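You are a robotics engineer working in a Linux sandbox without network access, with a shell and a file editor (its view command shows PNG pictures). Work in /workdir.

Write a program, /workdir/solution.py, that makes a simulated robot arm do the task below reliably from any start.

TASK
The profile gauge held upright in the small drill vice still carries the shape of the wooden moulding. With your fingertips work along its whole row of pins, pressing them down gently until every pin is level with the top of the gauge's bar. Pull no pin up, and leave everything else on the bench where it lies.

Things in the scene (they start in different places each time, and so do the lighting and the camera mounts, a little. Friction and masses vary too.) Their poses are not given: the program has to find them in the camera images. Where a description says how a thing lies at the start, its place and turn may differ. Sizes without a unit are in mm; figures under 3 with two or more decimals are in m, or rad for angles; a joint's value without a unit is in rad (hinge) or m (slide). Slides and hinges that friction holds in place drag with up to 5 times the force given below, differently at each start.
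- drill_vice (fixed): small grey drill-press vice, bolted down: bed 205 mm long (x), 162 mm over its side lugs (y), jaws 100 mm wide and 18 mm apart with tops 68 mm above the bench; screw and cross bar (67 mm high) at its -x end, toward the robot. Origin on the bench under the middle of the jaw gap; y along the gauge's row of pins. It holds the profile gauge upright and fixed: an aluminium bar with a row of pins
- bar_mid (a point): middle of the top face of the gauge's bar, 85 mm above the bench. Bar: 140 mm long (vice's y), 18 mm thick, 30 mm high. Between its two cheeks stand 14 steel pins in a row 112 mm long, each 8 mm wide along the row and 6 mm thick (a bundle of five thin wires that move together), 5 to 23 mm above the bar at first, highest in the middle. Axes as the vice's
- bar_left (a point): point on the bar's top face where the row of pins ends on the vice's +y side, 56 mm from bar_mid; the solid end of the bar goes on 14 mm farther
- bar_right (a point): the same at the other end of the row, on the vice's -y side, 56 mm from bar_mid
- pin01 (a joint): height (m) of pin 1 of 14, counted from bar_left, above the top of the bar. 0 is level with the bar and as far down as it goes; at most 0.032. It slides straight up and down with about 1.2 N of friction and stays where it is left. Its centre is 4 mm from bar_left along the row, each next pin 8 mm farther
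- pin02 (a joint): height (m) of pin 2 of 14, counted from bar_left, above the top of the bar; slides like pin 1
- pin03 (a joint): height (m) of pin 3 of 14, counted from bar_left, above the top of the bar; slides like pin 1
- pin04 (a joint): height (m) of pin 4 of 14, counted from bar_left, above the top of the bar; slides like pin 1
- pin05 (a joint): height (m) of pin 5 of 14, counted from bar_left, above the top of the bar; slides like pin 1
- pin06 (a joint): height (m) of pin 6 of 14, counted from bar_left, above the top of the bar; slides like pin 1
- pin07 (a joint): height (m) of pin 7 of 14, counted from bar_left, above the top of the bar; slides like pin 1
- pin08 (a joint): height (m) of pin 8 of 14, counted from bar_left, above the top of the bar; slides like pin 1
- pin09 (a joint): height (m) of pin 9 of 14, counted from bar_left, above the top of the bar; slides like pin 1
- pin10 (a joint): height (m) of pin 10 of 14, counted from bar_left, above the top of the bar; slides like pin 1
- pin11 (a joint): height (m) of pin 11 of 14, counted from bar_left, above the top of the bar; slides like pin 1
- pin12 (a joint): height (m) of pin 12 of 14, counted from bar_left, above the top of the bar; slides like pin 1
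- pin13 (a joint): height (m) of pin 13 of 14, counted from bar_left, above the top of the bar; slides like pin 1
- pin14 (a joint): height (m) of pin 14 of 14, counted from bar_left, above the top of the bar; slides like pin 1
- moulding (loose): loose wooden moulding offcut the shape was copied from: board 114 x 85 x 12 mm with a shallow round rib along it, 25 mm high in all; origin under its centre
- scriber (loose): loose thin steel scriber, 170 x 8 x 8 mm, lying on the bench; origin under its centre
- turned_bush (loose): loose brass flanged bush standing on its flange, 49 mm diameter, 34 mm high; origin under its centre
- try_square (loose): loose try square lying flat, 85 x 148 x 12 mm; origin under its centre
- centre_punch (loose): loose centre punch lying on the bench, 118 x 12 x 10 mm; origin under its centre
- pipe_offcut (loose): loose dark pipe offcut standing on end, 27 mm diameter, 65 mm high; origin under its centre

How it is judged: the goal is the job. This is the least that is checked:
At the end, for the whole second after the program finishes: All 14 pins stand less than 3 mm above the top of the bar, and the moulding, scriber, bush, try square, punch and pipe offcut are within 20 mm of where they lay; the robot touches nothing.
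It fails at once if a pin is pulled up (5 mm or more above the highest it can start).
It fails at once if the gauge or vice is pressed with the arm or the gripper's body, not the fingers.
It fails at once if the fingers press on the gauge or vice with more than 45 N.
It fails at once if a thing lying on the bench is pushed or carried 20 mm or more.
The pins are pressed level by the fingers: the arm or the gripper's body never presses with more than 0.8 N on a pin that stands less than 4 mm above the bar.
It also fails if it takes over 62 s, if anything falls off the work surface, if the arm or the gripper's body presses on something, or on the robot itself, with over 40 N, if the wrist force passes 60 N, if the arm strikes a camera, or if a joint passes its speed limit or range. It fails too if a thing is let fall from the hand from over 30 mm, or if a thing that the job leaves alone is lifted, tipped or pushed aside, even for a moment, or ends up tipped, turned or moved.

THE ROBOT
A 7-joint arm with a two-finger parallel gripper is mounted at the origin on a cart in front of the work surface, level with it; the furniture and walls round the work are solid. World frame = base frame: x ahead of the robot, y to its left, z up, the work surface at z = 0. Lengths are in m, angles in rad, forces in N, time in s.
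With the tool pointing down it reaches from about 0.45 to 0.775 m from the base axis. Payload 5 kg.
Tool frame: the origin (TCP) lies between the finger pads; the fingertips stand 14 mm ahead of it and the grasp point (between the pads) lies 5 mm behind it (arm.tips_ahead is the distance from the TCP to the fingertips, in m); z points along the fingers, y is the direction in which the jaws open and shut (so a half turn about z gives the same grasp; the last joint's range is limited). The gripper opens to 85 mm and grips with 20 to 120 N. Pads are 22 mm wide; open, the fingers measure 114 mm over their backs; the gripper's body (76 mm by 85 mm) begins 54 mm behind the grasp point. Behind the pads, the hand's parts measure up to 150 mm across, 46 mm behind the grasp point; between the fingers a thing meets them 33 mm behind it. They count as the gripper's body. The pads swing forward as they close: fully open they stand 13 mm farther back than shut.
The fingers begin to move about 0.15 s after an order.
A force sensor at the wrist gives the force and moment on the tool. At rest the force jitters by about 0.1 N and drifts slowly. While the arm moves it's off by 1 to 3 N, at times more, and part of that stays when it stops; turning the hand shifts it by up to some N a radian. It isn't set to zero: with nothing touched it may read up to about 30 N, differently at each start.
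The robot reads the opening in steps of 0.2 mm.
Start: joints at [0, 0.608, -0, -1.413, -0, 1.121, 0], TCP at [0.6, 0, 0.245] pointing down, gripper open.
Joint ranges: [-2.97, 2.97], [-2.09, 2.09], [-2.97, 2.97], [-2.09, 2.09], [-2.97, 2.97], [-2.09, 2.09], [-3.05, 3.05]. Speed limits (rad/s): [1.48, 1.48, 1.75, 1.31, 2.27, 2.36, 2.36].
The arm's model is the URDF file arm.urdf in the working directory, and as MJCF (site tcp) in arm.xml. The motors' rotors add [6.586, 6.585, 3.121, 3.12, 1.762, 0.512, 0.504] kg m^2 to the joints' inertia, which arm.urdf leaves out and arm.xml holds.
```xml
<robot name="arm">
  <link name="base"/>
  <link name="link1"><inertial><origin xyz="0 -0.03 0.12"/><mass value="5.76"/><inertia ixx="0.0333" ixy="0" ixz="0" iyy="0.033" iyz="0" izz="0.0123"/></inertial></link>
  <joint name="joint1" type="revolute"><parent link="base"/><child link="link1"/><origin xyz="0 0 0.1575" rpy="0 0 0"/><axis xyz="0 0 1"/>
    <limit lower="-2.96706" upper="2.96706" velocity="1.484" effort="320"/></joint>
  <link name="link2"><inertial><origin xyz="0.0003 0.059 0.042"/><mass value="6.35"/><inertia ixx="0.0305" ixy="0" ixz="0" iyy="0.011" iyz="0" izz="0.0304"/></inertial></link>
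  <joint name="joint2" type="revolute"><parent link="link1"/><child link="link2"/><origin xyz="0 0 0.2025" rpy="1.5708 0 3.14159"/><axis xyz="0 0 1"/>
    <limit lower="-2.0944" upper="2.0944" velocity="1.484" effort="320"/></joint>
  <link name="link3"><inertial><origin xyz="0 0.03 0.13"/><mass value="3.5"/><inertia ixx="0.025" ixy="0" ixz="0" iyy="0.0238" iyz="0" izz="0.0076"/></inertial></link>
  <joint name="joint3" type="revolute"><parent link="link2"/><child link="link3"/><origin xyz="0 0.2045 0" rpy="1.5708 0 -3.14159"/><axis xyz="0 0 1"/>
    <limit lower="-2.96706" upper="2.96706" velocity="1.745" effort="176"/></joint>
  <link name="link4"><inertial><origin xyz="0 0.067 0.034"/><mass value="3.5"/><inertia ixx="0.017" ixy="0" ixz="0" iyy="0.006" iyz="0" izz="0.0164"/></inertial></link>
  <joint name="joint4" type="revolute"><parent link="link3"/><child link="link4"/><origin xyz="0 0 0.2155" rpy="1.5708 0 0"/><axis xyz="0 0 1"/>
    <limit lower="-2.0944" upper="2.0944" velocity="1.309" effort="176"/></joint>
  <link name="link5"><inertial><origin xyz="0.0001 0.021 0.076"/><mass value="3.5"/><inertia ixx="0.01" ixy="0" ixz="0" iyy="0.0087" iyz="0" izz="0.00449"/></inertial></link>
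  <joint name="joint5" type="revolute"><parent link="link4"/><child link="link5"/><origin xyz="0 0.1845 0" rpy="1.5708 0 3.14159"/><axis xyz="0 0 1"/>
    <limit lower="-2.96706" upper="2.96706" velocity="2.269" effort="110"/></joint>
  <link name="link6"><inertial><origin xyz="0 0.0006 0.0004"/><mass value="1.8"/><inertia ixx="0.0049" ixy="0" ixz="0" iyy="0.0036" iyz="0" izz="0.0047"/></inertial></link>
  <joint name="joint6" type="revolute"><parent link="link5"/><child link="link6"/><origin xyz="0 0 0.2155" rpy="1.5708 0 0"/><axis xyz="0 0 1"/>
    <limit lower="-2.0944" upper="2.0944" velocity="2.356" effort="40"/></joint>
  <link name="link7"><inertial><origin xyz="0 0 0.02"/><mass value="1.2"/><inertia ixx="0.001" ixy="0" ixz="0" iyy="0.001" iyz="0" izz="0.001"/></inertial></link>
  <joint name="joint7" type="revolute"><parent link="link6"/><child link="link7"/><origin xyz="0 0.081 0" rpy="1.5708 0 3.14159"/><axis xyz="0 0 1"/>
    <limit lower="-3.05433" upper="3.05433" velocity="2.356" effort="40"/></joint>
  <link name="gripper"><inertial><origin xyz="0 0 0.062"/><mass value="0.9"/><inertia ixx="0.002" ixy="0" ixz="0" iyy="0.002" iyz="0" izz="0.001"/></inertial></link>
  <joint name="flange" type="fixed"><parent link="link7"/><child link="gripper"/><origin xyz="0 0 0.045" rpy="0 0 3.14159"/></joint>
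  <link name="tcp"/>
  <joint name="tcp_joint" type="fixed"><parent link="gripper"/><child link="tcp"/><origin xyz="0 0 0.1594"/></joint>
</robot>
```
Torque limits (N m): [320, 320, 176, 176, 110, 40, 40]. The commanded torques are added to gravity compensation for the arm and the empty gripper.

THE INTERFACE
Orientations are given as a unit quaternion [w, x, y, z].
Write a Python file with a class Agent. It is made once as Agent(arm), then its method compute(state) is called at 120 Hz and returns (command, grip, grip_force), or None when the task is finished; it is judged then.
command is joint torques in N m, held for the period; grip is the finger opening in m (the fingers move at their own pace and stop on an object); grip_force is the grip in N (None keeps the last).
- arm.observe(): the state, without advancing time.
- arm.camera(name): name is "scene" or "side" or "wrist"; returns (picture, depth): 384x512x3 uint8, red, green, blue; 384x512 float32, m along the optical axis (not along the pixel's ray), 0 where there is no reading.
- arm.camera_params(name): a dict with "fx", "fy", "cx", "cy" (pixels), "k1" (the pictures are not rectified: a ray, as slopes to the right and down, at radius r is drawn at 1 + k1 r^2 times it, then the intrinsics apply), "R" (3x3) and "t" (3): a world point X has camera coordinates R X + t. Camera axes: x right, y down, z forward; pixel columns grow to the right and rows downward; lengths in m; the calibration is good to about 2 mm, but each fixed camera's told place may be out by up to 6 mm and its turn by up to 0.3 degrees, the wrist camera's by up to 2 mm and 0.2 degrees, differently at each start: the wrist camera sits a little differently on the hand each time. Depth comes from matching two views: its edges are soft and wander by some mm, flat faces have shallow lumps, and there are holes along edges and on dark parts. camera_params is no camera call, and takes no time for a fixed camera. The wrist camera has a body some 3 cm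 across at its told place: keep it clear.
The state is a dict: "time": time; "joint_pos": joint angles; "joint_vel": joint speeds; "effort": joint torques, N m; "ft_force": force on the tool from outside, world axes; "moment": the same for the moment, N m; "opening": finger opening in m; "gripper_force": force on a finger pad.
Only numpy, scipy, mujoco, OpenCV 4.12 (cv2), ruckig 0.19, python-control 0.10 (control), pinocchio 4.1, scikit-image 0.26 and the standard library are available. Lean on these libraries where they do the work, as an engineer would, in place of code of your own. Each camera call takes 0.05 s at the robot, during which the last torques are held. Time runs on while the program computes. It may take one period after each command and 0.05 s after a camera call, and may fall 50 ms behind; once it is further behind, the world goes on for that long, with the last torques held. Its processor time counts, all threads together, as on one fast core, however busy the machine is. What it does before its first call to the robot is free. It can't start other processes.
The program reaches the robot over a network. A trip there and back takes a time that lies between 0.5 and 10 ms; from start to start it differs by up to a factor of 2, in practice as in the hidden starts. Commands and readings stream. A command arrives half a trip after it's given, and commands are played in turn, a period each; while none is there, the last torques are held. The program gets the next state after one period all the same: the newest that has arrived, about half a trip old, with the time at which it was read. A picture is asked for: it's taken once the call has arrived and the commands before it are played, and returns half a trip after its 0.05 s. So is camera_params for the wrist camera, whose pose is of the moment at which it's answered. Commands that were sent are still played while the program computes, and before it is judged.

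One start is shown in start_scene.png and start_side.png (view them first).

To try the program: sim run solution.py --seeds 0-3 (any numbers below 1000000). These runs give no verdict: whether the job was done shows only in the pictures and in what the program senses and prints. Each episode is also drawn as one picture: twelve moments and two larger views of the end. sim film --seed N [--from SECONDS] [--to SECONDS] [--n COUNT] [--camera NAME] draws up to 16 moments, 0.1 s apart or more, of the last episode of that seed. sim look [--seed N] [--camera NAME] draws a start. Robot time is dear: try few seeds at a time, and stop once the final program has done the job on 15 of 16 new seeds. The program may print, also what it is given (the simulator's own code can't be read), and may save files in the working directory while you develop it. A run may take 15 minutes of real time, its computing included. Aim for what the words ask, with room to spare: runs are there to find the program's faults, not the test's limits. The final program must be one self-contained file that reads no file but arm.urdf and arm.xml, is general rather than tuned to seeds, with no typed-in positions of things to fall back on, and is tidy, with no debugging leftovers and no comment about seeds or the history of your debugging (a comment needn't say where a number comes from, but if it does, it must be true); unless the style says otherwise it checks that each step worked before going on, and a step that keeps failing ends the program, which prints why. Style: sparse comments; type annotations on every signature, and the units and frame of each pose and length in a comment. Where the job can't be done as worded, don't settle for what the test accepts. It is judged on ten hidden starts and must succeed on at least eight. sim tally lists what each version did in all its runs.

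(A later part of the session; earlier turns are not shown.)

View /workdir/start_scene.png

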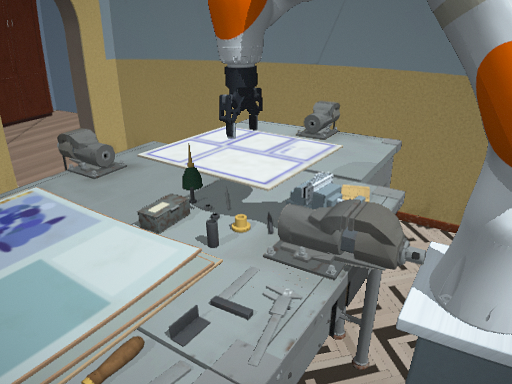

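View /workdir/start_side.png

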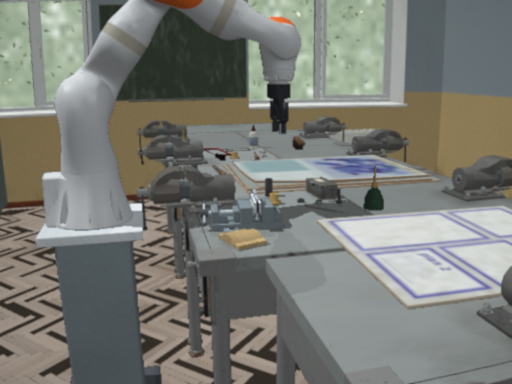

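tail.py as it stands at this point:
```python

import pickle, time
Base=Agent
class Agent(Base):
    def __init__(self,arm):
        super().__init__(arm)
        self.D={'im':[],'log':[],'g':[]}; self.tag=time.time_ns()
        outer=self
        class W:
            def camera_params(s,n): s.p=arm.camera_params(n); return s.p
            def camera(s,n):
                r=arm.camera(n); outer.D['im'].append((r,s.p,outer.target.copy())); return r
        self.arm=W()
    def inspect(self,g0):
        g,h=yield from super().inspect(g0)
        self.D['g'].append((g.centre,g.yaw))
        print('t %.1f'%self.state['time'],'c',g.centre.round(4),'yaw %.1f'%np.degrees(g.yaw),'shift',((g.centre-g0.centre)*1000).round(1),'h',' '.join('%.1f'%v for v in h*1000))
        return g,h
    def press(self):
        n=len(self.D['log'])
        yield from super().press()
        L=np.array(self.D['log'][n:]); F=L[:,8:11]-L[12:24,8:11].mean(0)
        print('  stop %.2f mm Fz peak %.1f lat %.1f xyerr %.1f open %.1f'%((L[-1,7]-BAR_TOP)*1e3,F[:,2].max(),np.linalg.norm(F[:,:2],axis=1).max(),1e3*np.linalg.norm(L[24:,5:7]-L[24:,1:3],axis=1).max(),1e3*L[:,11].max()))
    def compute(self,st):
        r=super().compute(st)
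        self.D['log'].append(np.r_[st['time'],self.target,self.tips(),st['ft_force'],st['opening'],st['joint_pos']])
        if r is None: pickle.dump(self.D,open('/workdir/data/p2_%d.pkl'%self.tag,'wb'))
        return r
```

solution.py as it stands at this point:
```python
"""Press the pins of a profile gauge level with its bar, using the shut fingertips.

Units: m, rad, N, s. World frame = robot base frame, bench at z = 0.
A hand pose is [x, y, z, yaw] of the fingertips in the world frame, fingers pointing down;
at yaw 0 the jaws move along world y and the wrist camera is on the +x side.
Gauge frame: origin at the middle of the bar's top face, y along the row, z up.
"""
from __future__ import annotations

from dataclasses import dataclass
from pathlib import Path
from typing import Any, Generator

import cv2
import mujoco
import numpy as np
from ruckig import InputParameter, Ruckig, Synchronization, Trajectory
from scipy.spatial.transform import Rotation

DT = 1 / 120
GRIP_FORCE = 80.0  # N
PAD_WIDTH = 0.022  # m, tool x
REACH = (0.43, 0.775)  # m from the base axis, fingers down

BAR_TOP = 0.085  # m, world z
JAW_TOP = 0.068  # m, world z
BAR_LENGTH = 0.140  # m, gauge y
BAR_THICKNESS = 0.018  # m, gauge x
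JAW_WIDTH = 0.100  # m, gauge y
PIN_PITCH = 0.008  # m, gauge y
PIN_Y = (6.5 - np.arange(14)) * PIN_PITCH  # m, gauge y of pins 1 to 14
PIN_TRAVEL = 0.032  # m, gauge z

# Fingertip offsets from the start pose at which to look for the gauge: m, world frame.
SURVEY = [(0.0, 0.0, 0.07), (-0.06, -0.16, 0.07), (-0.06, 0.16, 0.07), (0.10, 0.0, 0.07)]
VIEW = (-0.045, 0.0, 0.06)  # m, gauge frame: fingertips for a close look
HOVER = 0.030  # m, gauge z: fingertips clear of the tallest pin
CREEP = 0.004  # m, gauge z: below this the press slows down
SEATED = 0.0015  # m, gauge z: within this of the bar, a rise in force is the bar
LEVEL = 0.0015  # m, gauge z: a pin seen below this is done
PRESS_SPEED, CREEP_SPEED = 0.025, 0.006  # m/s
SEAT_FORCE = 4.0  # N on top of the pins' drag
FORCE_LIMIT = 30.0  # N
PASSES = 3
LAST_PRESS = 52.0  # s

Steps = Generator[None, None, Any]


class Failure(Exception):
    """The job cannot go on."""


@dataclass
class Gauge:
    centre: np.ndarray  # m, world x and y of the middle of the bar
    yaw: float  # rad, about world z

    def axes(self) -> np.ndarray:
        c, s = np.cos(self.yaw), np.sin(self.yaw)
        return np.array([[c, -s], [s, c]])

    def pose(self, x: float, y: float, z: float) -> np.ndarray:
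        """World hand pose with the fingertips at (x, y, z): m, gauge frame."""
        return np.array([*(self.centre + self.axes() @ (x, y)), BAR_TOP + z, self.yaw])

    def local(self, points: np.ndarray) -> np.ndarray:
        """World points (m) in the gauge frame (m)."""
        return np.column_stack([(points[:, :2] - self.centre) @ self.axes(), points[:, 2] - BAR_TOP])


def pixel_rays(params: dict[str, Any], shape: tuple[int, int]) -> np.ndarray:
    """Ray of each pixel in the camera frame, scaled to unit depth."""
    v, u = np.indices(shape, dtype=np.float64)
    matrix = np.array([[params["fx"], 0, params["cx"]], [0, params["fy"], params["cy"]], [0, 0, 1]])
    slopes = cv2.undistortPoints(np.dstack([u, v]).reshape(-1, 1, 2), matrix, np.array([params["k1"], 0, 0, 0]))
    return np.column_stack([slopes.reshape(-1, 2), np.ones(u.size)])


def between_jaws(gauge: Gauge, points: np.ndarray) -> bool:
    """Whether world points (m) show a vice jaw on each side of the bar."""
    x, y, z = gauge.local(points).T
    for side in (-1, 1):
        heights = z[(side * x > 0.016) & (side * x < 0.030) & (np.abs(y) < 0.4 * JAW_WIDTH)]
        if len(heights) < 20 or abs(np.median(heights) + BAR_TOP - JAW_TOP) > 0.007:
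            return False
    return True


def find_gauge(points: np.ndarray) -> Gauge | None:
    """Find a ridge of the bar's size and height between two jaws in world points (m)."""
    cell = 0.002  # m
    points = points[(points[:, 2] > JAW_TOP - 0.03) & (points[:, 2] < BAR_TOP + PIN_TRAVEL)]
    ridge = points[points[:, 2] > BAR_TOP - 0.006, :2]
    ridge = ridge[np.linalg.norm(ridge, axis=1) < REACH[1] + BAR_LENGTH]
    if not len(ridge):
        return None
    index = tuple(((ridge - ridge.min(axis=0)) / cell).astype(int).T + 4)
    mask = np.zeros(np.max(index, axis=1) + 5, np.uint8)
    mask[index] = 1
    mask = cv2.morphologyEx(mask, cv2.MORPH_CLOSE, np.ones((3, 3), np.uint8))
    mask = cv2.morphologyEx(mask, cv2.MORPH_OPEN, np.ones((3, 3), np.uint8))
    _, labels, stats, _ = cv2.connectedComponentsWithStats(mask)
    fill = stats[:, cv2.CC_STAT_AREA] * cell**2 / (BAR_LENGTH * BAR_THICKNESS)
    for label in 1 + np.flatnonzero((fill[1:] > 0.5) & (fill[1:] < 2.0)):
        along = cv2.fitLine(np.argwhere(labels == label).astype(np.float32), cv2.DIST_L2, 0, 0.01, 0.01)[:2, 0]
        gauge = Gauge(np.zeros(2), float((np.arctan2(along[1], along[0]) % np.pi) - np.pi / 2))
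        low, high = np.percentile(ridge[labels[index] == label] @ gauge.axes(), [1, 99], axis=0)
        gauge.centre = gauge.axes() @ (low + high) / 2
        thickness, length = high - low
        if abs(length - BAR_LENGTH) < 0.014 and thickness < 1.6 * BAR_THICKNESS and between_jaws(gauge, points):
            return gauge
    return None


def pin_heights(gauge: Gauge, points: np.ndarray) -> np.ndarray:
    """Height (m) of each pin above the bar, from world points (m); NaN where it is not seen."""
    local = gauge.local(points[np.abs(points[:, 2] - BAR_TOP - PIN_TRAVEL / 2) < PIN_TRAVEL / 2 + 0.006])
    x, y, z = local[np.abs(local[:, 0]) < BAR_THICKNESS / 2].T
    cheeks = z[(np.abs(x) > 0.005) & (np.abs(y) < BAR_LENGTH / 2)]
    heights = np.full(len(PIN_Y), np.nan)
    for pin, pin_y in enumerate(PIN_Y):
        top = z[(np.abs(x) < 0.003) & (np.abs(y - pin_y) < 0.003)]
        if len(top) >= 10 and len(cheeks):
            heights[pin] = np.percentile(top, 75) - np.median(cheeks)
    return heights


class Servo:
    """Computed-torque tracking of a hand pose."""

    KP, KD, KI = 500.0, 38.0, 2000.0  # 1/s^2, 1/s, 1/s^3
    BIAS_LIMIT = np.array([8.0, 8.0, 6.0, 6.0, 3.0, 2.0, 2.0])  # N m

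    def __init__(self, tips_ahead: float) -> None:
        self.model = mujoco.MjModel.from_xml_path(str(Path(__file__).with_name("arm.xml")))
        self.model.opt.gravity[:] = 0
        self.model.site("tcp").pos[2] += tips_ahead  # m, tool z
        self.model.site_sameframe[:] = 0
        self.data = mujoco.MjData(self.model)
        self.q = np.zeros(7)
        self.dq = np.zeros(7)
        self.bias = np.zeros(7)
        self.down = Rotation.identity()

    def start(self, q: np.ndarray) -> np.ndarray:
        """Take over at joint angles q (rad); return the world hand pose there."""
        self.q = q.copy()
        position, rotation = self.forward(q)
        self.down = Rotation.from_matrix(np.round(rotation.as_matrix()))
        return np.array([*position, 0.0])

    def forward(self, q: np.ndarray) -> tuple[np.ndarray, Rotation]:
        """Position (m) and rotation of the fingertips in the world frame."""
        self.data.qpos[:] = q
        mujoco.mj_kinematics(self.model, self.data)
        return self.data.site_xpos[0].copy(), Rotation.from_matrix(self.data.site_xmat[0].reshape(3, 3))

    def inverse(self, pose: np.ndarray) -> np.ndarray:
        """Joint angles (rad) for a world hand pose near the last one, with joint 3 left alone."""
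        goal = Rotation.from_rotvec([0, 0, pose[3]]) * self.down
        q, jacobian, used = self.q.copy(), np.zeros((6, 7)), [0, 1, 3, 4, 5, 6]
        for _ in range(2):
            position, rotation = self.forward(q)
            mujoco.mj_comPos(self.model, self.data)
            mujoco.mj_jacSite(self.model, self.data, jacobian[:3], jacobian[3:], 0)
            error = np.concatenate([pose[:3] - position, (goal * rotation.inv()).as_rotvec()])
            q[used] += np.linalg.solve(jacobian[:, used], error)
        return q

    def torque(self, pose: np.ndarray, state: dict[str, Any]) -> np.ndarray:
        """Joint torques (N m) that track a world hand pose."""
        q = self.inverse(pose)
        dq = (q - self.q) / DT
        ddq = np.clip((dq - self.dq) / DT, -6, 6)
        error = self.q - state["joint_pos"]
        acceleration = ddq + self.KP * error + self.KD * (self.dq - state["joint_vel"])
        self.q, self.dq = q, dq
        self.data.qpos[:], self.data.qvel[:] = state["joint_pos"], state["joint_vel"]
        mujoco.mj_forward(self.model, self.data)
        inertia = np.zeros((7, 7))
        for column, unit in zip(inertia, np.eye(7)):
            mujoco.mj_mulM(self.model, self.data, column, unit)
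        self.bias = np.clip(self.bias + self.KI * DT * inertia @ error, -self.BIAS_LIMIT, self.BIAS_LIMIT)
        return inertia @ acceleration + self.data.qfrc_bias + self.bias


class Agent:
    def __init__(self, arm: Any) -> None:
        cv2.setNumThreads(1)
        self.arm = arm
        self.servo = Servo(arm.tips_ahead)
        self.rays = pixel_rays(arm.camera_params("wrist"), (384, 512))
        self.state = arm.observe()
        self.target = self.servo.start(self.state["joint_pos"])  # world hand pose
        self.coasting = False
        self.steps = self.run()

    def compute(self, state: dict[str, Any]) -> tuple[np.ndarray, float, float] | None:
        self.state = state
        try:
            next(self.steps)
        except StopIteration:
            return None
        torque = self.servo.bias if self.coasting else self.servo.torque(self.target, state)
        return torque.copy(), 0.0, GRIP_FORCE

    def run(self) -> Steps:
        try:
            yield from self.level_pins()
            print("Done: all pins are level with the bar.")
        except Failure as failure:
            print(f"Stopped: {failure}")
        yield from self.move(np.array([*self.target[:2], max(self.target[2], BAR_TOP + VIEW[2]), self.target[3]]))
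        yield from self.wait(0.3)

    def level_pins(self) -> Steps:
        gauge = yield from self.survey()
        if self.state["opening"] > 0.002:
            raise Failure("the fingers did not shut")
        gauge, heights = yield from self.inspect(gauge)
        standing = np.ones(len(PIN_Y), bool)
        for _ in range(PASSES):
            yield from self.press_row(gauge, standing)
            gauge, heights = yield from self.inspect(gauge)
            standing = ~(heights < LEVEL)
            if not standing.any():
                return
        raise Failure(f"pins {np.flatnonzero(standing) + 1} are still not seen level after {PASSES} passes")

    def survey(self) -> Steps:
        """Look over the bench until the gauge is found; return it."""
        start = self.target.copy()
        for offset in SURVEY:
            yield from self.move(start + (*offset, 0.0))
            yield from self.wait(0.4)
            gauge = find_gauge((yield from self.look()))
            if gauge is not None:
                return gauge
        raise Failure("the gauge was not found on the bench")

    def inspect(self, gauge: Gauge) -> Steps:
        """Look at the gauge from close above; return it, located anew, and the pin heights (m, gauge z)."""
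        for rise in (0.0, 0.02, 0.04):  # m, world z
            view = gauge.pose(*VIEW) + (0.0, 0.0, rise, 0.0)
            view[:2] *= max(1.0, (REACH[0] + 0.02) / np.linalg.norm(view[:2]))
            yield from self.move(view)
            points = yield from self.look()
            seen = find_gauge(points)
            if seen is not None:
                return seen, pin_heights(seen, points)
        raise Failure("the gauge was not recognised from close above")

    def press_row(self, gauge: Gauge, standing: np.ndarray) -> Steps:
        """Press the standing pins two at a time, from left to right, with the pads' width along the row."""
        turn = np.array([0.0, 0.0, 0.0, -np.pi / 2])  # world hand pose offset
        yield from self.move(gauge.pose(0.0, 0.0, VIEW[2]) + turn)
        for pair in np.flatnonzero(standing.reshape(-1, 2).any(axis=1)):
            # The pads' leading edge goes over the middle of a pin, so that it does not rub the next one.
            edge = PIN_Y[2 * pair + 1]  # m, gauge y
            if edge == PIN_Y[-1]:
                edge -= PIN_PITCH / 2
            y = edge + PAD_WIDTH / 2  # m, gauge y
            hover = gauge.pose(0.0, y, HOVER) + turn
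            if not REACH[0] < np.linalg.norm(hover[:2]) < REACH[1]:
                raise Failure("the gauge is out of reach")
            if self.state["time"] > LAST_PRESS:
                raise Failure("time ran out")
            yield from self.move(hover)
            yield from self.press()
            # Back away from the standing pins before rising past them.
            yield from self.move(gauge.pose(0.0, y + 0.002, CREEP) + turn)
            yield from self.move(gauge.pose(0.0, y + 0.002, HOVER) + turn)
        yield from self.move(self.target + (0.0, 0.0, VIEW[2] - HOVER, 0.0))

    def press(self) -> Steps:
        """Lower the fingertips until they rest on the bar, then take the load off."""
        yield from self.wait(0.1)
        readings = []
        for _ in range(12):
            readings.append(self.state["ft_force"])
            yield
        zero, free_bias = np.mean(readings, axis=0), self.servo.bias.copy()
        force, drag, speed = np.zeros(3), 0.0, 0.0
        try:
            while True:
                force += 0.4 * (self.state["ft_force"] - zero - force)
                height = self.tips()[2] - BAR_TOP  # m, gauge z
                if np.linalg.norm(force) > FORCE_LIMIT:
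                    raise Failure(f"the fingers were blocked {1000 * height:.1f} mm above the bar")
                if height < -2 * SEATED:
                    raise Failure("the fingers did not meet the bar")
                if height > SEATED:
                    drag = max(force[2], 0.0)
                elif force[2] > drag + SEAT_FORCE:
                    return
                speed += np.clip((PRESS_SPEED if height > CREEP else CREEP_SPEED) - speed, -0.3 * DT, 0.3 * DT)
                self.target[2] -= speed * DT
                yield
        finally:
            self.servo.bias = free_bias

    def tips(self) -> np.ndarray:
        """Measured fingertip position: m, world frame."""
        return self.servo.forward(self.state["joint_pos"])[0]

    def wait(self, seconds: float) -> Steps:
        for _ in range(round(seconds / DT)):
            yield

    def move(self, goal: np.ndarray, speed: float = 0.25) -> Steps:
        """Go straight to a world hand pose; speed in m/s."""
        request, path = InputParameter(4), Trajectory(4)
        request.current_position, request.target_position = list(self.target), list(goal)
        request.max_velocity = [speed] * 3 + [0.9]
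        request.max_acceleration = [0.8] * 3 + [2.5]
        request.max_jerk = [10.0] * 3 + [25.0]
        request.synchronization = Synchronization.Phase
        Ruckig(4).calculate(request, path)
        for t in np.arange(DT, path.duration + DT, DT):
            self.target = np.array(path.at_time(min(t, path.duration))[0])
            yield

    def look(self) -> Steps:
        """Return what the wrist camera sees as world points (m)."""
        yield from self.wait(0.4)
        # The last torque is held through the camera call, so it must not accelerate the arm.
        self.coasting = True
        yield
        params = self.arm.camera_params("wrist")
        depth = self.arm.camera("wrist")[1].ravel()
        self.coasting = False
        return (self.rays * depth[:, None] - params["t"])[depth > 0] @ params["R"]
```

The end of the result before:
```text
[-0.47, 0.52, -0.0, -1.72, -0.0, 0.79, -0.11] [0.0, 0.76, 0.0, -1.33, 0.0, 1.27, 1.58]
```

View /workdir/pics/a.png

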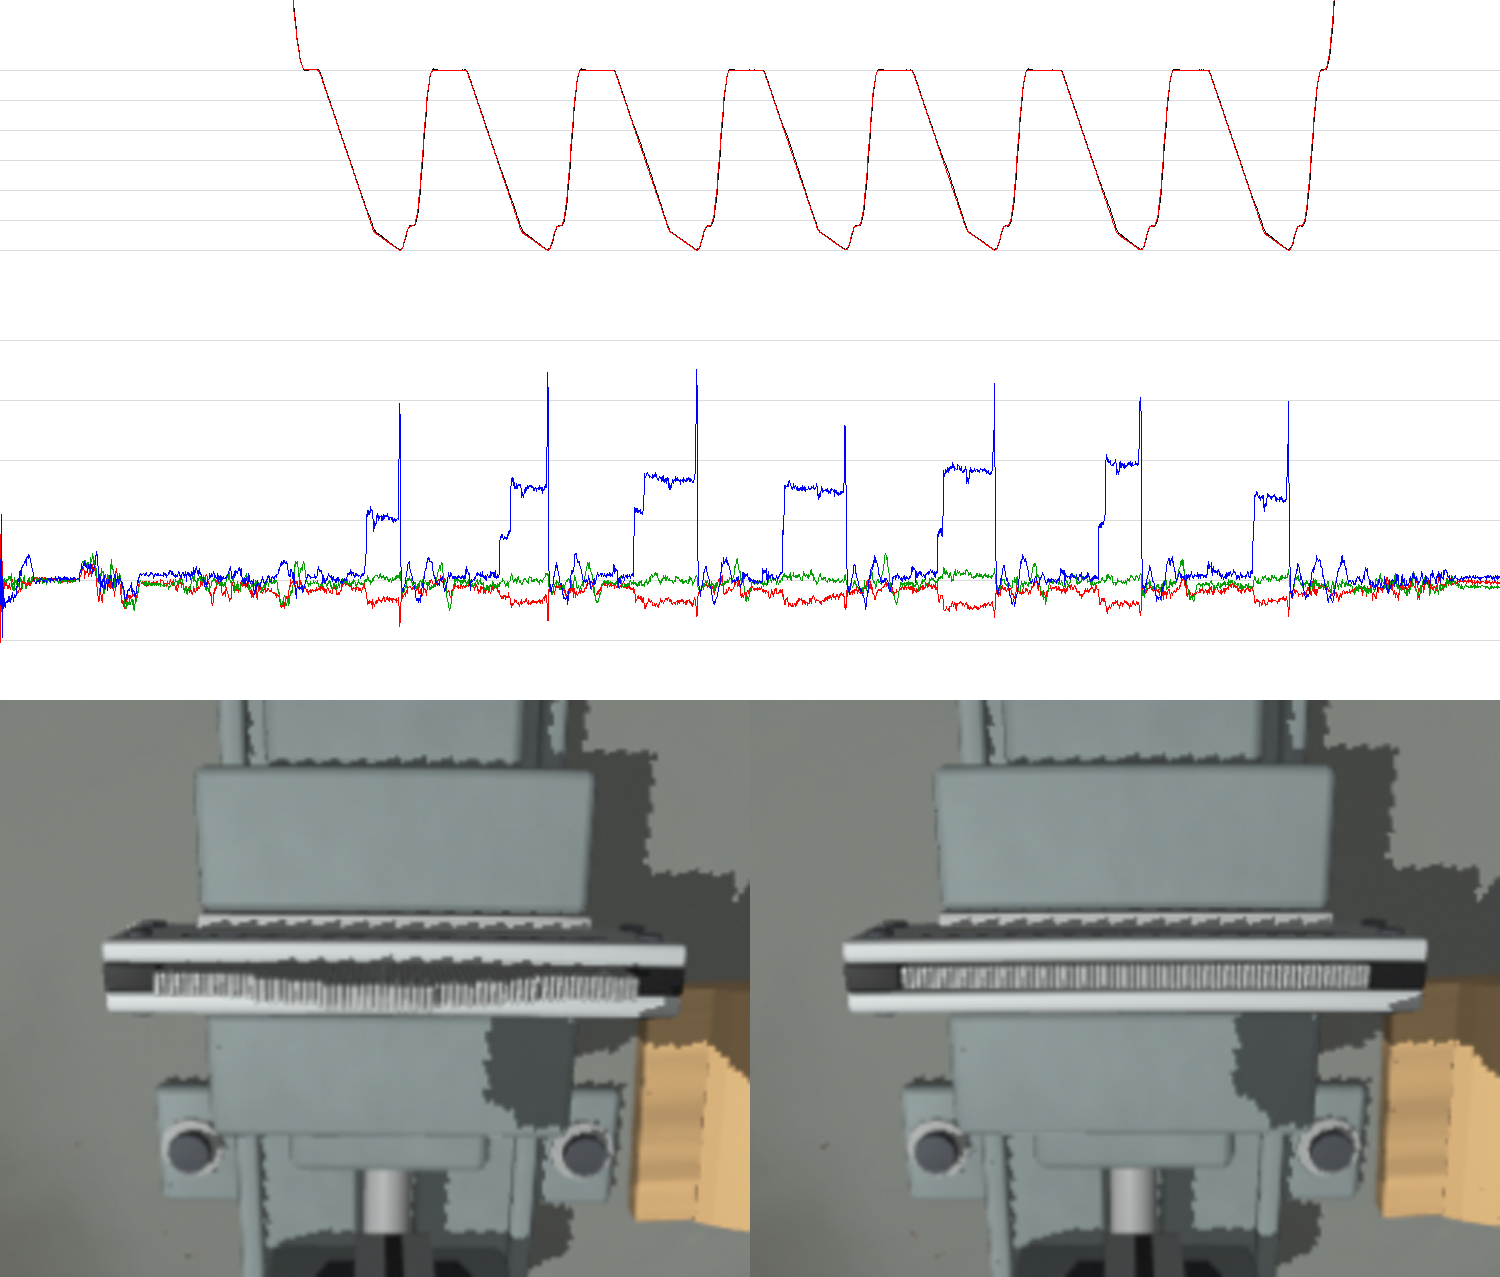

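```bash
cd /workdir; cat > edit.py <<'E'
s=open('solution.py').read()
def rep(a,b):
    global s
    assert s.count(a)==1,a
    s=s.replace(a,b)
rep('''CREEP = 0.004 ''','''CREEP = 0.003 ''')
rep("0.025, 0.006  # m/s","0.025, 0.004  # m/s")
rep("LAST_PRESS = 52.0  # s","LAST_PRESS = 51.0  # s: no press starts later than this")
rep("PASSES = 3","BACK_OFF = 0.002  # m, gauge y\nPASSES = 3")
rep("PIN_TRAVEL = 0.032  # m, gauge z\n","PIN_THICKNESS = 0.006  # m, gauge x\nPIN_TRAVEL = 0.032  # m, gauge z\nBAR_FLOOR = BAR_TOP - 0.006  # m, world z: depth readings above this may be the bar\n")
rep('''    x, y, z = gauge.local(points).T
    for side in (-1, 1):
        heights = z[(side * x > 0.016) & (side * x < 0.030) & (np.abs(y) < 0.4 * JAW_WIDTH)]
        if len(heights) < 20 or abs(np.median(heights) + BAR_TOP - JAW_TOP) > 0.007:
''','''    near, far, tolerance = 0.016, 0.030, 0.007  # m: gauge x, gauge x, gauge z
    x, y, z = gauge.local(points).T
    for side in (-1, 1):
        heights = z[(side * x > near) & (side * x < far) & (np.abs(y) < 0.4 * JAW_WIDTH)]
        if len(heights) < 20 or abs(np.median(heights) + BAR_TOP - JAW_TOP) > tolerance:
''')
rep("cell = 0.002  # m\n","cell = 0.002  # m, world x and y\n")
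rep("points[:, 2] > JAW_TOP - 0.03)","points[:, 2] > JAW_TOP / 2)")
rep("points[:, 2] > BAR_TOP - 0.006, :2]","points[:, 2] > BAR_FLOOR, :2]")
rep("abs(length - BAR_LENGTH) < 0.014 and","abs(length / BAR_LENGTH - 1) < 0.1 and")
rep("        thickness, length = high - low\n","        thickness, length = high - low  # m, gauge x and y\n")
rep("points[np.abs(points[:, 2] - BAR_TOP - PIN_TRAVEL / 2) < PIN_TRAVEL / 2 + 0.006])","points[(points[:, 2] > BAR_FLOOR) & (points[:, 2] < BAR_TOP + PIN_TRAVEL)])")
rep("(np.abs(x) > 0.005)","(np.abs(x) > 0.8 * PIN_THICKNESS)")
rep("(np.abs(x) < 0.003) & (np.abs(y - pin_y) < 0.003)","(np.abs(x) < PIN_THICKNESS / 2) & (np.abs(y - pin_y) < 0.375 * PIN_PITCH)")
rep("    def axes(self) -> np.ndarray:\n",'    def axes(self) -> np.ndarray:\n        """Gauge x and y axes as columns, in the world frame."""\n')
rep('''[speed] * 3 + [0.9]''','''[0.25] * 3 + [0.9]  # m/s, rad/s''')
rep("goal: np.ndarray, speed: float = 0.25)","goal: np.ndarray)")
rep("hand pose; speed in m/s.","hand pose.")
a=s.index('    def run('); b=s.index('    def survey(')
s=s[:a]+'''    def run(self) -> Steps:
        try:
            yield from self.level_pins()
        except Failure as failure:
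            print(f"Stopped: {failure}")
        yield from self.rise(BAR_TOP + VIEW[2])
        yield from self.settle()

    def level_pins(self) -> Steps:
        gauge = yield from self.survey()
        if self.state["opening"] > SHUT:
            raise Failure("the fingers did not shut")
        gauge, _ = yield from self.inspect(gauge)
        standing = np.ones(len(PIN_Y), bool)
        for _ in range(PASSES):
            yield from self.press_row(gauge, standing)
            gauge, heights = yield from self.inspect(gauge)
            standing = ~(heights < LEVEL)
            if not standing.any():
                print(f"Done: all pins are level; the highest reads {1000 * heights.max():.1f} mm above the bar.")
                return
            print(f"Pins {np.flatnonzero(standing) + 1} are not seen level.")
        raise Failure(f"the row is not level after {PASSES} passes")

'''+s[b:]
rep("PAD_WIDTH =","SHUT = 0.002  # m, tool y: largest opening that counts as shut\nPAD_WIDTH =")
rep('''        start = self.target.copy()
''','''        start = self.target.copy()  # world hand pose
''')
rep('''        for rise in (0.0, 0.02, 0.04):  # m, world z
            view = gauge.pose(*VIEW) + (0.0, 0.0, rise, 0.0)
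            view[:2] *= max(1.0, (REACH[0] + 0.02) / np.linalg.norm(view[:2]))
''','''        for extra in (0.0, 0.02, 0.04):  # m, world z
            view = gauge.pose(*VIEW) + (0.0, 0.0, extra, 0.0)  # world hand pose
            radius = np.linalg.norm(view[:2])  # m from the base axis
            view[:2] *= np.clip(radius, *REACH) / radius
            yield from self.move(np.array([*view[:2], max(view[2], self.target[2]), view[3]]))
''')
rep("REACH = (0.43, 0.775)","REACH = (0.44, 0.775)")
rep("hover = gauge.pose(0.0, y, HOVER) + turn\n","hover = gauge.pose(0.0, y, HOVER) + turn  # world hand pose\n")
rep('''            yield from self.press()
            # Back away from the standing pins before rising past them.
            yield from self.move(gauge.pose(0.0, y + 0.002, CREEP) + turn)
            yield from self.move(gauge.pose(0.0, y + 0.002, HOVER) + turn)
        yield from self.move(self.target + (0.0, 0.0, VIEW[2] - HOVER, 0.0))
''','''            trouble = yield from self.press()
            if trouble:
                print(f"Press on pins {2 * pair + 1} and {2 * pair + 2} given up: {trouble}.")
                break
            # Back away from the standing pins before rising past them.
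            yield from self.move(gauge.pose(0.0, y + BACK_OFF, CREEP) + turn)
            yield from self.rise(BAR_TOP + HOVER)
        yield from self.rise(BAR_TOP + VIEW[2])
''')
a=s.index('    def press(self)'); b=s.index('    def tips(')
s=s[:a]+'''    def press(self) -> Steps:
        """Lower the fingertips until they rest on the bar; return what went wrong, if anything."""
        yield from self.wait(0.1)
        readings = []
        for _ in range(12):
            readings.append(self.state["ft_force"])
            yield
        zero, free_bias = np.mean(readings, axis=0), self.servo.bias.copy()
        force, drag, speed, trouble = np.zeros(3), 0.0, 0.0, None
        while True:
            force += 0.4 * (self.state["ft_force"] - zero - force)
            height = self.tips()[2] - BAR_TOP  # m, gauge z
            if np.linalg.norm(force) > FORCE_LIMIT:
                trouble = f"the fingers were blocked {1000 * height:.1f} mm above the bar"
                break
            if self.target[2] < BAR_TOP - 2 * SEATED:
                trouble = "the fingers did not meet the bar"
                break
            if height > SEATED:
                drag = max(force[2], 0.0)
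            elif force[2] > drag + SEAT_FORCE:
                break
            wanted = PRESS_SPEED if height > CREEP else CREEP_SPEED
            speed += np.clip(wanted - speed, -PRESS_ACCELERATION * DT, PRESS_ACCELERATION * DT)
            self.target[2] -= speed * DT
            yield
        self.servo.bias = free_bias
        return trouble

'''+s[b:]
rep("SEAT_FORCE =","PRESS_ACCELERATION = 0.3  # m/s^2\nSEAT_FORCE =")
a=s.index('    def look(')
s=s[:a]+'''    def rise(self, z: float) -> Steps:
        """Lift the fingertips straight up to at least z (m, world frame)."""
        yield from self.move(np.array([*self.target[:2], max(self.target[2], z), self.target[3]]))

    def settle(self) -> Steps:
        """Come to rest and end on a torque without feedback, which is safe to hold for a while."""
        yield from self.wait(0.4)
        self.coasting = True
        yield
        self.coasting = False

    def look(self) -> Steps:
        """Return what the wrist camera sees as world points (m)."""
        yield from self.settle()
        params = self.arm.camera_params("wrist")
        depth = self.arm.camera("wrist")[1].ravel()
        return (self.rays * depth[:, None] - params["t"])[depth > 0] @ params["R"]
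'''
open('solution.py','w').write(s)
t=open('tail.py').read().replace("        yield from super().press()\n","        r=yield from super().press()\n").replace("1e3*L[:,11].max()))\n","1e3*L[:,11].max()))\n        return r\n")
open('tail.py','w').write(t)
E
python edit.py
cat > fault.py <<'E'

SURVEY=SURVEY[1:]
B2=Agent
class Agent(B2):
    n=0
    def press(self):
        global FORCE_LIMIT
        self.n+=1
        if self.n==3:
            for z in np.arange(HOVER,0.003,-0.02*DT):
                self.target[2]=BAR_TOP+z; yield
            yield from self.wait(0.3)
            return None
        FORCE_LIMIT=2.5 if self.n==6 else 30.0
        return (yield from super().press())
E
cat solution.py tail.py fault.py > dev.py; sim run dev.py --seeds 3
```

```text
seed 3: ran (41.78 s, 0.05 s of it while the program computed)
  peaks (forces smoothed over 0.04 s; joint_speed as a share of its limit): {'wrist_N': 14.22, 'joint_speed': 0.52}
  printed:
    t 4.2 c [ 0.4625 -0.203 ] yaw -14.8 shift [ 1.  -1.7] h 5.8 9.3 6.7 12.4 17.3 18.8 16.7 20.3 16.9 17.4 12.7 5.9 8.0 8.9
      stop 0.05 mm Fz peak 14.6 lat 2.3 xyerr 0.1 open 0.0
      stop 0.07 mm Fz peak 13.6 lat 2.5 xyerr 0.1 open 0.0
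      stop 0.48 mm Fz peak 11.7 lat 2.1 xyerr 0.0 open 0.0
      stop 0.05 mm Fz peak 16.7 lat 2.8 xyerr 0.0 open 0.0
      stop 12.41 mm Fz peak 3.9 lat 1.2 xyerr 0.0 open 0.0
    Press on pins 11 and 12 given up: the fingers were blocked 12.2 mm above the bar.
    t 25.5 c [ 0.4623 -0.203 ] yaw -14.9 shift [-0.2 -0. ] h 0.4 0.1 0.2 0.4 1.8 -0.4 -0.9 -0.4 -0.3 -0.3 12.1 5.7 8.1 8.8
    Pins [ 5 11 12 13 14] are not seen level.
      stop 0.20 mm Fz peak 9.3 lat 1.5 xyerr 0.0 open 0.0
      stop 0.08 mm Fz peak 9.7 lat 1.4 xyerr 0.0 open 0.0
      stop 0.06 mm Fz peak 11.0 lat 1.6 xyerr 0.1 open 0.0
    t 40.0 c [ 0.4623 -0.2032] yaw -15.2 shift [-0.  -0.2] h 0.3 0.4 0.5 0.5 0.3 -0.3 -0.2 -0.0 -0.1 -0.1 0.3 -0.1 0.3 0.3
    Done: all pins are level; the highest reads 0.5 mm above the bar.
seed 3 drawn, picture: /workdir/pics/film_8_3.png
1 run
```

```bash
cd /workdir; sed -i 's/^LEVEL = 0.0015/LEVEL = 0.0011/' solution.py; cat solution.py; sim run solution.py --seeds 100-103
```

```text
"""Press the pins of a profile gauge level with its bar, using the shut fingertips.

Units: m, rad, N, s. World frame = robot base frame, bench at z = 0.
A hand pose is [x, y, z, yaw] of the fingertips in the world frame, fingers pointing down;
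at yaw 0 the jaws move along world y and the wrist camera is on the +x side.
Gauge frame: origin at the middle of the bar's top face, y along the row, z up.
"""
from __future__ import annotations

from dataclasses import dataclass
from pathlib import Path
from typing import Any, Generator

import cv2
import mujoco
import numpy as np
from ruckig import InputParameter, Ruckig, Synchronization, Trajectory
from scipy.spatial.transform import Rotation

DT = 1 / 120
GRIP_FORCE = 80.0  # N
SHUT = 0.002  # m, tool y: largest opening that counts as shut
PAD_WIDTH = 0.022  # m, tool x
REACH = (0.44, 0.775)  # m from the base axis, fingers down

BAR_TOP = 0.085  # m, world z
JAW_TOP = 0.068  # m, world z
BAR_LENGTH = 0.140  # m, gauge y
BAR_THICKNESS = 0.018  # m, gauge x
JAW_WIDTH = 0.100  # m, gauge y
PIN_PITCH = 0.008  # m, gauge y
PIN_Y = (6.5 - np.arange(14)) * PIN_PITCH  # m, gauge y of pins 1 to 14
PIN_THICKNESS = 0.006  # m, gauge x
PIN_TRAVEL = 0.032  # m, gauge z
BAR_FLOOR = BAR_TOP - 0.006  # m, world z: depth readings above this may be the bar

# Fingertip offsets from the start pose at which to look for the gauge: m, world frame.
SURVEY = [(0.0, 0.0, 0.07), (-0.06, -0.16, 0.07), (-0.06, 0.16, 0.07), (0.10, 0.0, 0.07)]
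VIEW = (-0.045, 0.0, 0.06)  # m, gauge frame: fingertips for a close look
HOVER = 0.030  # m, gauge z: fingertips clear of the tallest pin
CREEP = 0.003  # m, gauge z: below this the press slows down
SEATED = 0.0015  # m, gauge z: within this of the bar, a rise in force is the bar
LEVEL = 0.0011  # m, gauge z: a pin seen below this is done
PRESS_SPEED, CREEP_SPEED = 0.025, 0.004  # m/s
PRESS_ACCELERATION = 0.3  # m/s^2
SEAT_FORCE = 4.0  # N on top of the pins' drag
FORCE_LIMIT = 30.0  # N
BACK_OFF = 0.002  # m, gauge y
PASSES = 3
LAST_PRESS = 51.0  # s: no press starts later than this

Steps = Generator[None, None, Any]


class Failure(Exception):
    """The job cannot go on."""


@dataclass
class Gauge:
    centre: np.ndarray  # m, world x and y of the middle of the bar
    yaw: float  # rad, about world z

    def axes(self) -> np.ndarray:
        """Gauge x and y axes as columns, in the world frame."""
        c, s = np.cos(self.yaw), np.sin(self.yaw)
        return np.array([[c, -s], [s, c]])

    def pose(self, x: float, y: float, z: float) -> np.ndarray:
        """World hand pose with the fingertips at (x, y, z): m, gauge frame."""
        return np.array([*(self.centre + self.axes() @ (x, y)), BAR_TOP + z, self.yaw])

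    def local(self, points: np.ndarray) -> np.ndarray:
        """World points (m) in the gauge frame (m)."""
        return np.column_stack([(points[:, :2] - self.centre) @ self.axes(), points[:, 2] - BAR_TOP])


def pixel_rays(params: dict[str, Any], shape: tuple[int, int]) -> np.ndarray:
    """Ray of each pixel in the camera frame, scaled to unit depth."""
    v, u = np.indices(shape, dtype=np.float64)
    matrix = np.array([[params["fx"], 0, params["cx"]], [0, params["fy"], params["cy"]], [0, 0, 1]])
    slopes = cv2.undistortPoints(np.dstack([u, v]).reshape(-1, 1, 2), matrix, np.array([params["k1"], 0, 0, 0]))
    return np.column_stack([slopes.reshape(-1, 2), np.ones(u.size)])


def between_jaws(gauge: Gauge, points: np.ndarray) -> bool:
    """Whether world points (m) show a vice jaw on each side of the bar."""
    near, far, tolerance = 0.016, 0.030, 0.007  # m: gauge x, gauge x, gauge z
    x, y, z = gauge.local(points).T
    for side in (-1, 1):
        heights = z[(side * x > near) & (side * x < far) & (np.abs(y) < 0.4 * JAW_WIDTH)]
        if len(heights) < 20 or abs(np.median(heights) + BAR_TOP - JAW_TOP) > tolerance:
            return False
    return True


def find_gauge(points: np.ndarray) -> Gauge | None:
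    """Find a ridge of the bar's size and height between two jaws in world points (m)."""
    cell = 0.002  # m, world x and y
    points = points[(points[:, 2] > JAW_TOP / 2) & (points[:, 2] < BAR_TOP + PIN_TRAVEL)]
    ridge = points[points[:, 2] > BAR_FLOOR, :2]
    ridge = ridge[np.linalg.norm(ridge, axis=1) < REACH[1] + BAR_LENGTH]
    if not len(ridge):
        return None
    index = tuple(((ridge - ridge.min(axis=0)) / cell).astype(int).T + 4)
    mask = np.zeros(np.max(index, axis=1) + 5, np.uint8)
    mask[index] = 1
    mask = cv2.morphologyEx(mask, cv2.MORPH_CLOSE, np.ones((3, 3), np.uint8))
    mask = cv2.morphologyEx(mask, cv2.MORPH_OPEN, np.ones((3, 3), np.uint8))
    _, labels, stats, _ = cv2.connectedComponentsWithStats(mask)
    fill = stats[:, cv2.CC_STAT_AREA] * cell**2 / (BAR_LENGTH * BAR_THICKNESS)
    for label in 1 + np.flatnonzero((fill[1:] > 0.5) & (fill[1:] < 2.0)):
        along = cv2.fitLine(np.argwhere(labels == label).astype(np.float32), cv2.DIST_L2, 0, 0.01, 0.01)[:2, 0]
        gauge = Gauge(np.zeros(2), float((np.arctan2(along[1], along[0]) % np.pi) - np.pi / 2))
        low, high = np.percentile(ridge[labels[index] == label] @ gauge.axes(), [1, 99], axis=0)
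        gauge.centre = gauge.axes() @ (low + high) / 2
        thickness, length = high - low  # m, gauge x and y
        if abs(length / BAR_LENGTH - 1) < 0.1 and thickness < 1.6 * BAR_THICKNESS and between_jaws(gauge, points):
            return gauge
    return None


def pin_heights(gauge: Gauge, points: np.ndarray) -> np.ndarray:
    """Height (m) of each pin above the bar, from world points (m); NaN where it is not seen."""
    local = gauge.local(points[(points[:, 2] > BAR_FLOOR) & (points[:, 2] < BAR_TOP + PIN_TRAVEL)])
    x, y, z = local[np.abs(local[:, 0]) < BAR_THICKNESS / 2].T
    cheeks = z[(np.abs(x) > 0.8 * PIN_THICKNESS) & (np.abs(y) < BAR_LENGTH / 2)]
    heights = np.full(len(PIN_Y), np.nan)
    for pin, pin_y in enumerate(PIN_Y):
        top = z[(np.abs(x) < PIN_THICKNESS / 2) & (np.abs(y - pin_y) < 0.375 * PIN_PITCH)]
        if len(top) >= 10 and len(cheeks):
            heights[pin] = np.percentile(top, 75) - np.median(cheeks)
    return heights


class Servo:
    """Computed-torque tracking of a hand pose."""

    KP, KD, KI = 500.0, 38.0, 2000.0  # 1/s^2, 1/s, 1/s^3
    BIAS_LIMIT = np.array([8.0, 8.0, 6.0, 6.0, 3.0, 2.0, 2.0])  # N m

    def __init__(self, tips_ahead: float) -> None:
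        self.model = mujoco.MjModel.from_xml_path(str(Path(__file__).with_name("arm.xml")))
        self.model.opt.gravity[:] = 0
        self.model.site("tcp").pos[2] += tips_ahead  # m, tool z
        self.model.site_sameframe[:] = 0
        self.data = mujoco.MjData(self.model)
        self.q = np.zeros(7)
        self.dq = np.zeros(7)
        self.bias = np.zeros(7)
        self.down = Rotation.identity()

    def start(self, q: np.ndarray) -> np.ndarray:
        """Take over at joint angles q (rad); return the world hand pose there."""
        self.q = q.copy()
        position, rotation = self.forward(q)
        self.down = Rotation.from_matrix(np.round(rotation.as_matrix()))
        return np.array([*position, 0.0])

    def forward(self, q: np.ndarray) -> tuple[np.ndarray, Rotation]:
        """Position (m) and rotation of the fingertips in the world frame."""
        self.data.qpos[:] = q
        mujoco.mj_kinematics(self.model, self.data)
        return self.data.site_xpos[0].copy(), Rotation.from_matrix(self.data.site_xmat[0].reshape(3, 3))

    def inverse(self, pose: np.ndarray) -> np.ndarray:
        """Joint angles (rad) for a world hand pose near the last one, with joint 3 left alone."""
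        goal = Rotation.from_rotvec([0, 0, pose[3]]) * self.down
        q, jacobian, used = self.q.copy(), np.zeros((6, 7)), [0, 1, 3, 4, 5, 6]
        for _ in range(2):
            position, rotation = self.forward(q)
            mujoco.mj_comPos(self.model, self.data)
            mujoco.mj_jacSite(self.model, self.data, jacobian[:3], jacobian[3:], 0)
            error = np.concatenate([pose[:3] - position, (goal * rotation.inv()).as_rotvec()])
            q[used] += np.linalg.solve(jacobian[:, used], error)
        return q

    def torque(self, pose: np.ndarray, state: dict[str, Any]) -> np.ndarray:
        """Joint torques (N m) that track a world hand pose."""
        q = self.inverse(pose)
        dq = (q - self.q) / DT
        ddq = np.clip((dq - self.dq) / DT, -6, 6)
        error = self.q - state["joint_pos"]
        acceleration = ddq + self.KP * error + self.KD * (self.dq - state["joint_vel"])
        self.q, self.dq = q, dq
        self.data.qpos[:], self.data.qvel[:] = state["joint_pos"], state["joint_vel"]
        mujoco.mj_forward(self.model, self.data)
        inertia = np.zeros((7, 7))
        for column, unit in zip(inertia, np.eye(7)):
            mujoco.mj_mulM(self.model, self.data, column, unit)
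        self.bias = np.clip(self.bias + self.KI * DT * inertia @ error, -self.BIAS_LIMIT, self.BIAS_LIMIT)
        return inertia @ acceleration + self.data.qfrc_bias + self.bias


class Agent:
    def __init__(self, arm: Any) -> None:
        cv2.setNumThreads(1)
        self.arm = arm
        self.servo = Servo(arm.tips_ahead)
        self.rays = pixel_rays(arm.camera_params("wrist"), (384, 512))
        self.state = arm.observe()
        self.target = self.servo.start(self.state["joint_pos"])  # world hand pose
        self.coasting = False
        self.steps = self.run()

    def compute(self, state: dict[str, Any]) -> tuple[np.ndarray, float, float] | None:
        self.state = state
        try:
            next(self.steps)
        except StopIteration:
            return None
        torque = self.servo.bias if self.coasting else self.servo.torque(self.target, state)
        return torque.copy(), 0.0, GRIP_FORCE

    def run(self) -> Steps:
        try:
            yield from self.level_pins()
        except Failure as failure:
            print(f"Stopped: {failure}")
        yield from self.rise(BAR_TOP + VIEW[2])
        yield from self.settle()

    def level_pins(self) -> Steps:
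        gauge = yield from self.survey()
        if self.state["opening"] > SHUT:
            raise Failure("the fingers did not shut")
        gauge, _ = yield from self.inspect(gauge)
        standing = np.ones(len(PIN_Y), bool)
        for _ in range(PASSES):
            yield from self.press_row(gauge, standing)
            gauge, heights = yield from self.inspect(gauge)
            standing = ~(heights < LEVEL)
            if not standing.any():
                print(f"Done: all pins are level; the highest reads {1000 * heights.max():.1f} mm above the bar.")
                return
            print(f"Pins {np.flatnonzero(standing) + 1} are not seen level.")
        raise Failure(f"the row is not level after {PASSES} passes")

    def survey(self) -> Steps:
        """Look over the bench until the gauge is found; return it."""
        start = self.target.copy()  # world hand pose
        for offset in SURVEY:
            yield from self.move(start + (*offset, 0.0))
            yield from self.wait(0.4)
            gauge = find_gauge((yield from self.look()))
            if gauge is not None:
                return gauge
        raise Failure("the gauge was not found on the bench")

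    def inspect(self, gauge: Gauge) -> Steps:
        """Look at the gauge from close above; return it, located anew, and the pin heights (m, gauge z)."""
        for extra in (0.0, 0.02, 0.04):  # m, world z
            view = gauge.pose(*VIEW) + (0.0, 0.0, extra, 0.0)  # world hand pose
            radius = np.linalg.norm(view[:2])  # m from the base axis
            view[:2] *= np.clip(radius, *REACH) / radius
            yield from self.move(np.array([*view[:2], max(view[2], self.target[2]), view[3]]))
            yield from self.move(view)
            points = yield from self.look()
            seen = find_gauge(points)
            if seen is not None:
                return seen, pin_heights(seen, points)
        raise Failure("the gauge was not recognised from close above")

    def press_row(self, gauge: Gauge, standing: np.ndarray) -> Steps:
        """Press the standing pins two at a time, from left to right, with the pads' width along the row."""
        turn = np.array([0.0, 0.0, 0.0, -np.pi / 2])  # world hand pose offset
        yield from self.move(gauge.pose(0.0, 0.0, VIEW[2]) + turn)
        for pair in np.flatnonzero(standing.reshape(-1, 2).any(axis=1)):
            # The pads' leading edge goes over the middle of a pin, so that it does not rub the next one.
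            edge = PIN_Y[2 * pair + 1]  # m, gauge y
            if edge == PIN_Y[-1]:
                edge -= PIN_PITCH / 2
            y = edge + PAD_WIDTH / 2  # m, gauge y
            hover = gauge.pose(0.0, y, HOVER) + turn  # world hand pose
            if not REACH[0] < np.linalg.norm(hover[:2]) < REACH[1]:
                raise Failure("the gauge is out of reach")
            if self.state["time"] > LAST_PRESS:
                raise Failure("time ran out")
            yield from self.move(hover)
            trouble = yield from self.press()
            if trouble:
                print(f"Press on pins {2 * pair + 1} and {2 * pair + 2} given up: {trouble}.")
                break
            # Back away from the standing pins before rising past them.
            yield from self.move(gauge.pose(0.0, y + BACK_OFF, CREEP) + turn)
            yield from self.rise(BAR_TOP + HOVER)
        yield from self.rise(BAR_TOP + VIEW[2])

    def press(self) -> Steps:
        """Lower the fingertips until they rest on the bar; return what went wrong, if anything."""
        yield from self.wait(0.1)
        readings = []
        for _ in range(12):
            readings.append(self.state["ft_force"])
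            yield
        zero, free_bias = np.mean(readings, axis=0), self.servo.bias.copy()
        force, drag, speed, trouble = np.zeros(3), 0.0, 0.0, None
        while True:
            force += 0.4 * (self.state["ft_force"] - zero - force)
            height = self.tips()[2] - BAR_TOP  # m, gauge z
            if np.linalg.norm(force) > FORCE_LIMIT:
                trouble = f"the fingers were blocked {1000 * height:.1f} mm above the bar"
                break
            if self.target[2] < BAR_TOP - 2 * SEATED:
                trouble = "the fingers did not meet the bar"
                break
            if height > SEATED:
                drag = max(force[2], 0.0)
            elif force[2] > drag + SEAT_FORCE:
                break
            wanted = PRESS_SPEED if height > CREEP else CREEP_SPEED
            speed += np.clip(wanted - speed, -PRESS_ACCELERATION * DT, PRESS_ACCELERATION * DT)
            self.target[2] -= speed * DT
            yield
        self.servo.bias = free_bias
        return trouble

    def tips(self) -> np.ndarray:
        """Measured fingertip position: m, world frame."""
        return self.servo.forward(self.state["joint_pos"])[0]

    def wait(self, seconds: float) -> Steps:
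        for _ in range(round(seconds / DT)):
            yield

    def move(self, goal: np.ndarray) -> Steps:
        """Go straight to a world hand pose."""
        request, path = InputParameter(4), Trajectory(4)
        request.current_position, request.target_position = list(self.target), list(goal)
        request.max_velocity = [0.25] * 3 + [0.9]  # m/s, rad/s
        request.max_acceleration = [0.8] * 3 + [2.5]
        request.max_jerk = [10.0] * 3 + [25.0]
        request.synchronization = Synchronization.Phase
        Ruckig(4).calculate(request, path)
        for t in np.arange(DT, path.duration + DT, DT):
            self.target = np.array(path.at_time(min(t, path.duration))[0])
            yield

    def rise(self, z: float) -> Steps:
        """Lift the fingertips straight up to at least z (m, world frame)."""
        yield from self.move(np.array([*self.target[:2], max(self.target[2], z), self.target[3]]))

    def settle(self) -> Steps:
        """Come to rest and end on a torque without feedback, which is safe to hold for a while."""
        yield from self.wait(0.4)
        self.coasting = True
        yield
        self.coasting = False

    def look(self) -> Steps:
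        """Return what the wrist camera sees as world points (m)."""
        yield from self.settle()
        params = self.arm.camera_params("wrist")
        depth = self.arm.camera("wrist")[1].ravel()
        return (self.rays * depth[:, None] - params["t"])[depth > 0] @ params["R"]
seed 100: ran (32.33 s, 0.59 s of it while the program computed)
  peaks (forces smoothed over 0.04 s; joint_speed as a share of its limit): {'wrist_N': 12.75, 'joint_speed': 0.57}
  printed:
    Done: all pins are level; the highest reads 0.4 mm above the bar.
seed 101: ran (31.97 s, 0.39 s of it while the program computed)
  peaks (forces smoothed over 0.04 s; joint_speed as a share of its limit): {'wrist_N': 13.63, 'joint_speed': 0.41}
  printed:
    Done: all pins are level; the highest reads 0.4 mm above the bar.
seed 102: ran (32.32 s, 0.4 s of it while the program computed)
  peaks (forces smoothed over 0.04 s; joint_speed as a share of its limit): {'wrist_N': 12.48, 'joint_speed': 0.38}
  printed:
    Done: all pins are level; the highest reads 0.8 mm above the bar.
seed 103: ran (32.32 s, 0.52 s of it while the program computed)
  peaks (forces smoothed over 0.04 s; joint_speed as a share of its limit): {'wrist_N': 12.59, 'joint_speed': 0.39}
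  printed:
    Done: all pins are level; the highest reads 0.3 mm above the bar.
seed 100 drawn, picture: /workdir/pics/film_12_100.png
seed 101 drawn, picture: /workdir/pics/film_12_101.png
seed 102 drawn, picture: /workdir/pics/film_12_102.png
seed 103 drawn, picture: /workdir/pics/film_12_103.png
4 run
```

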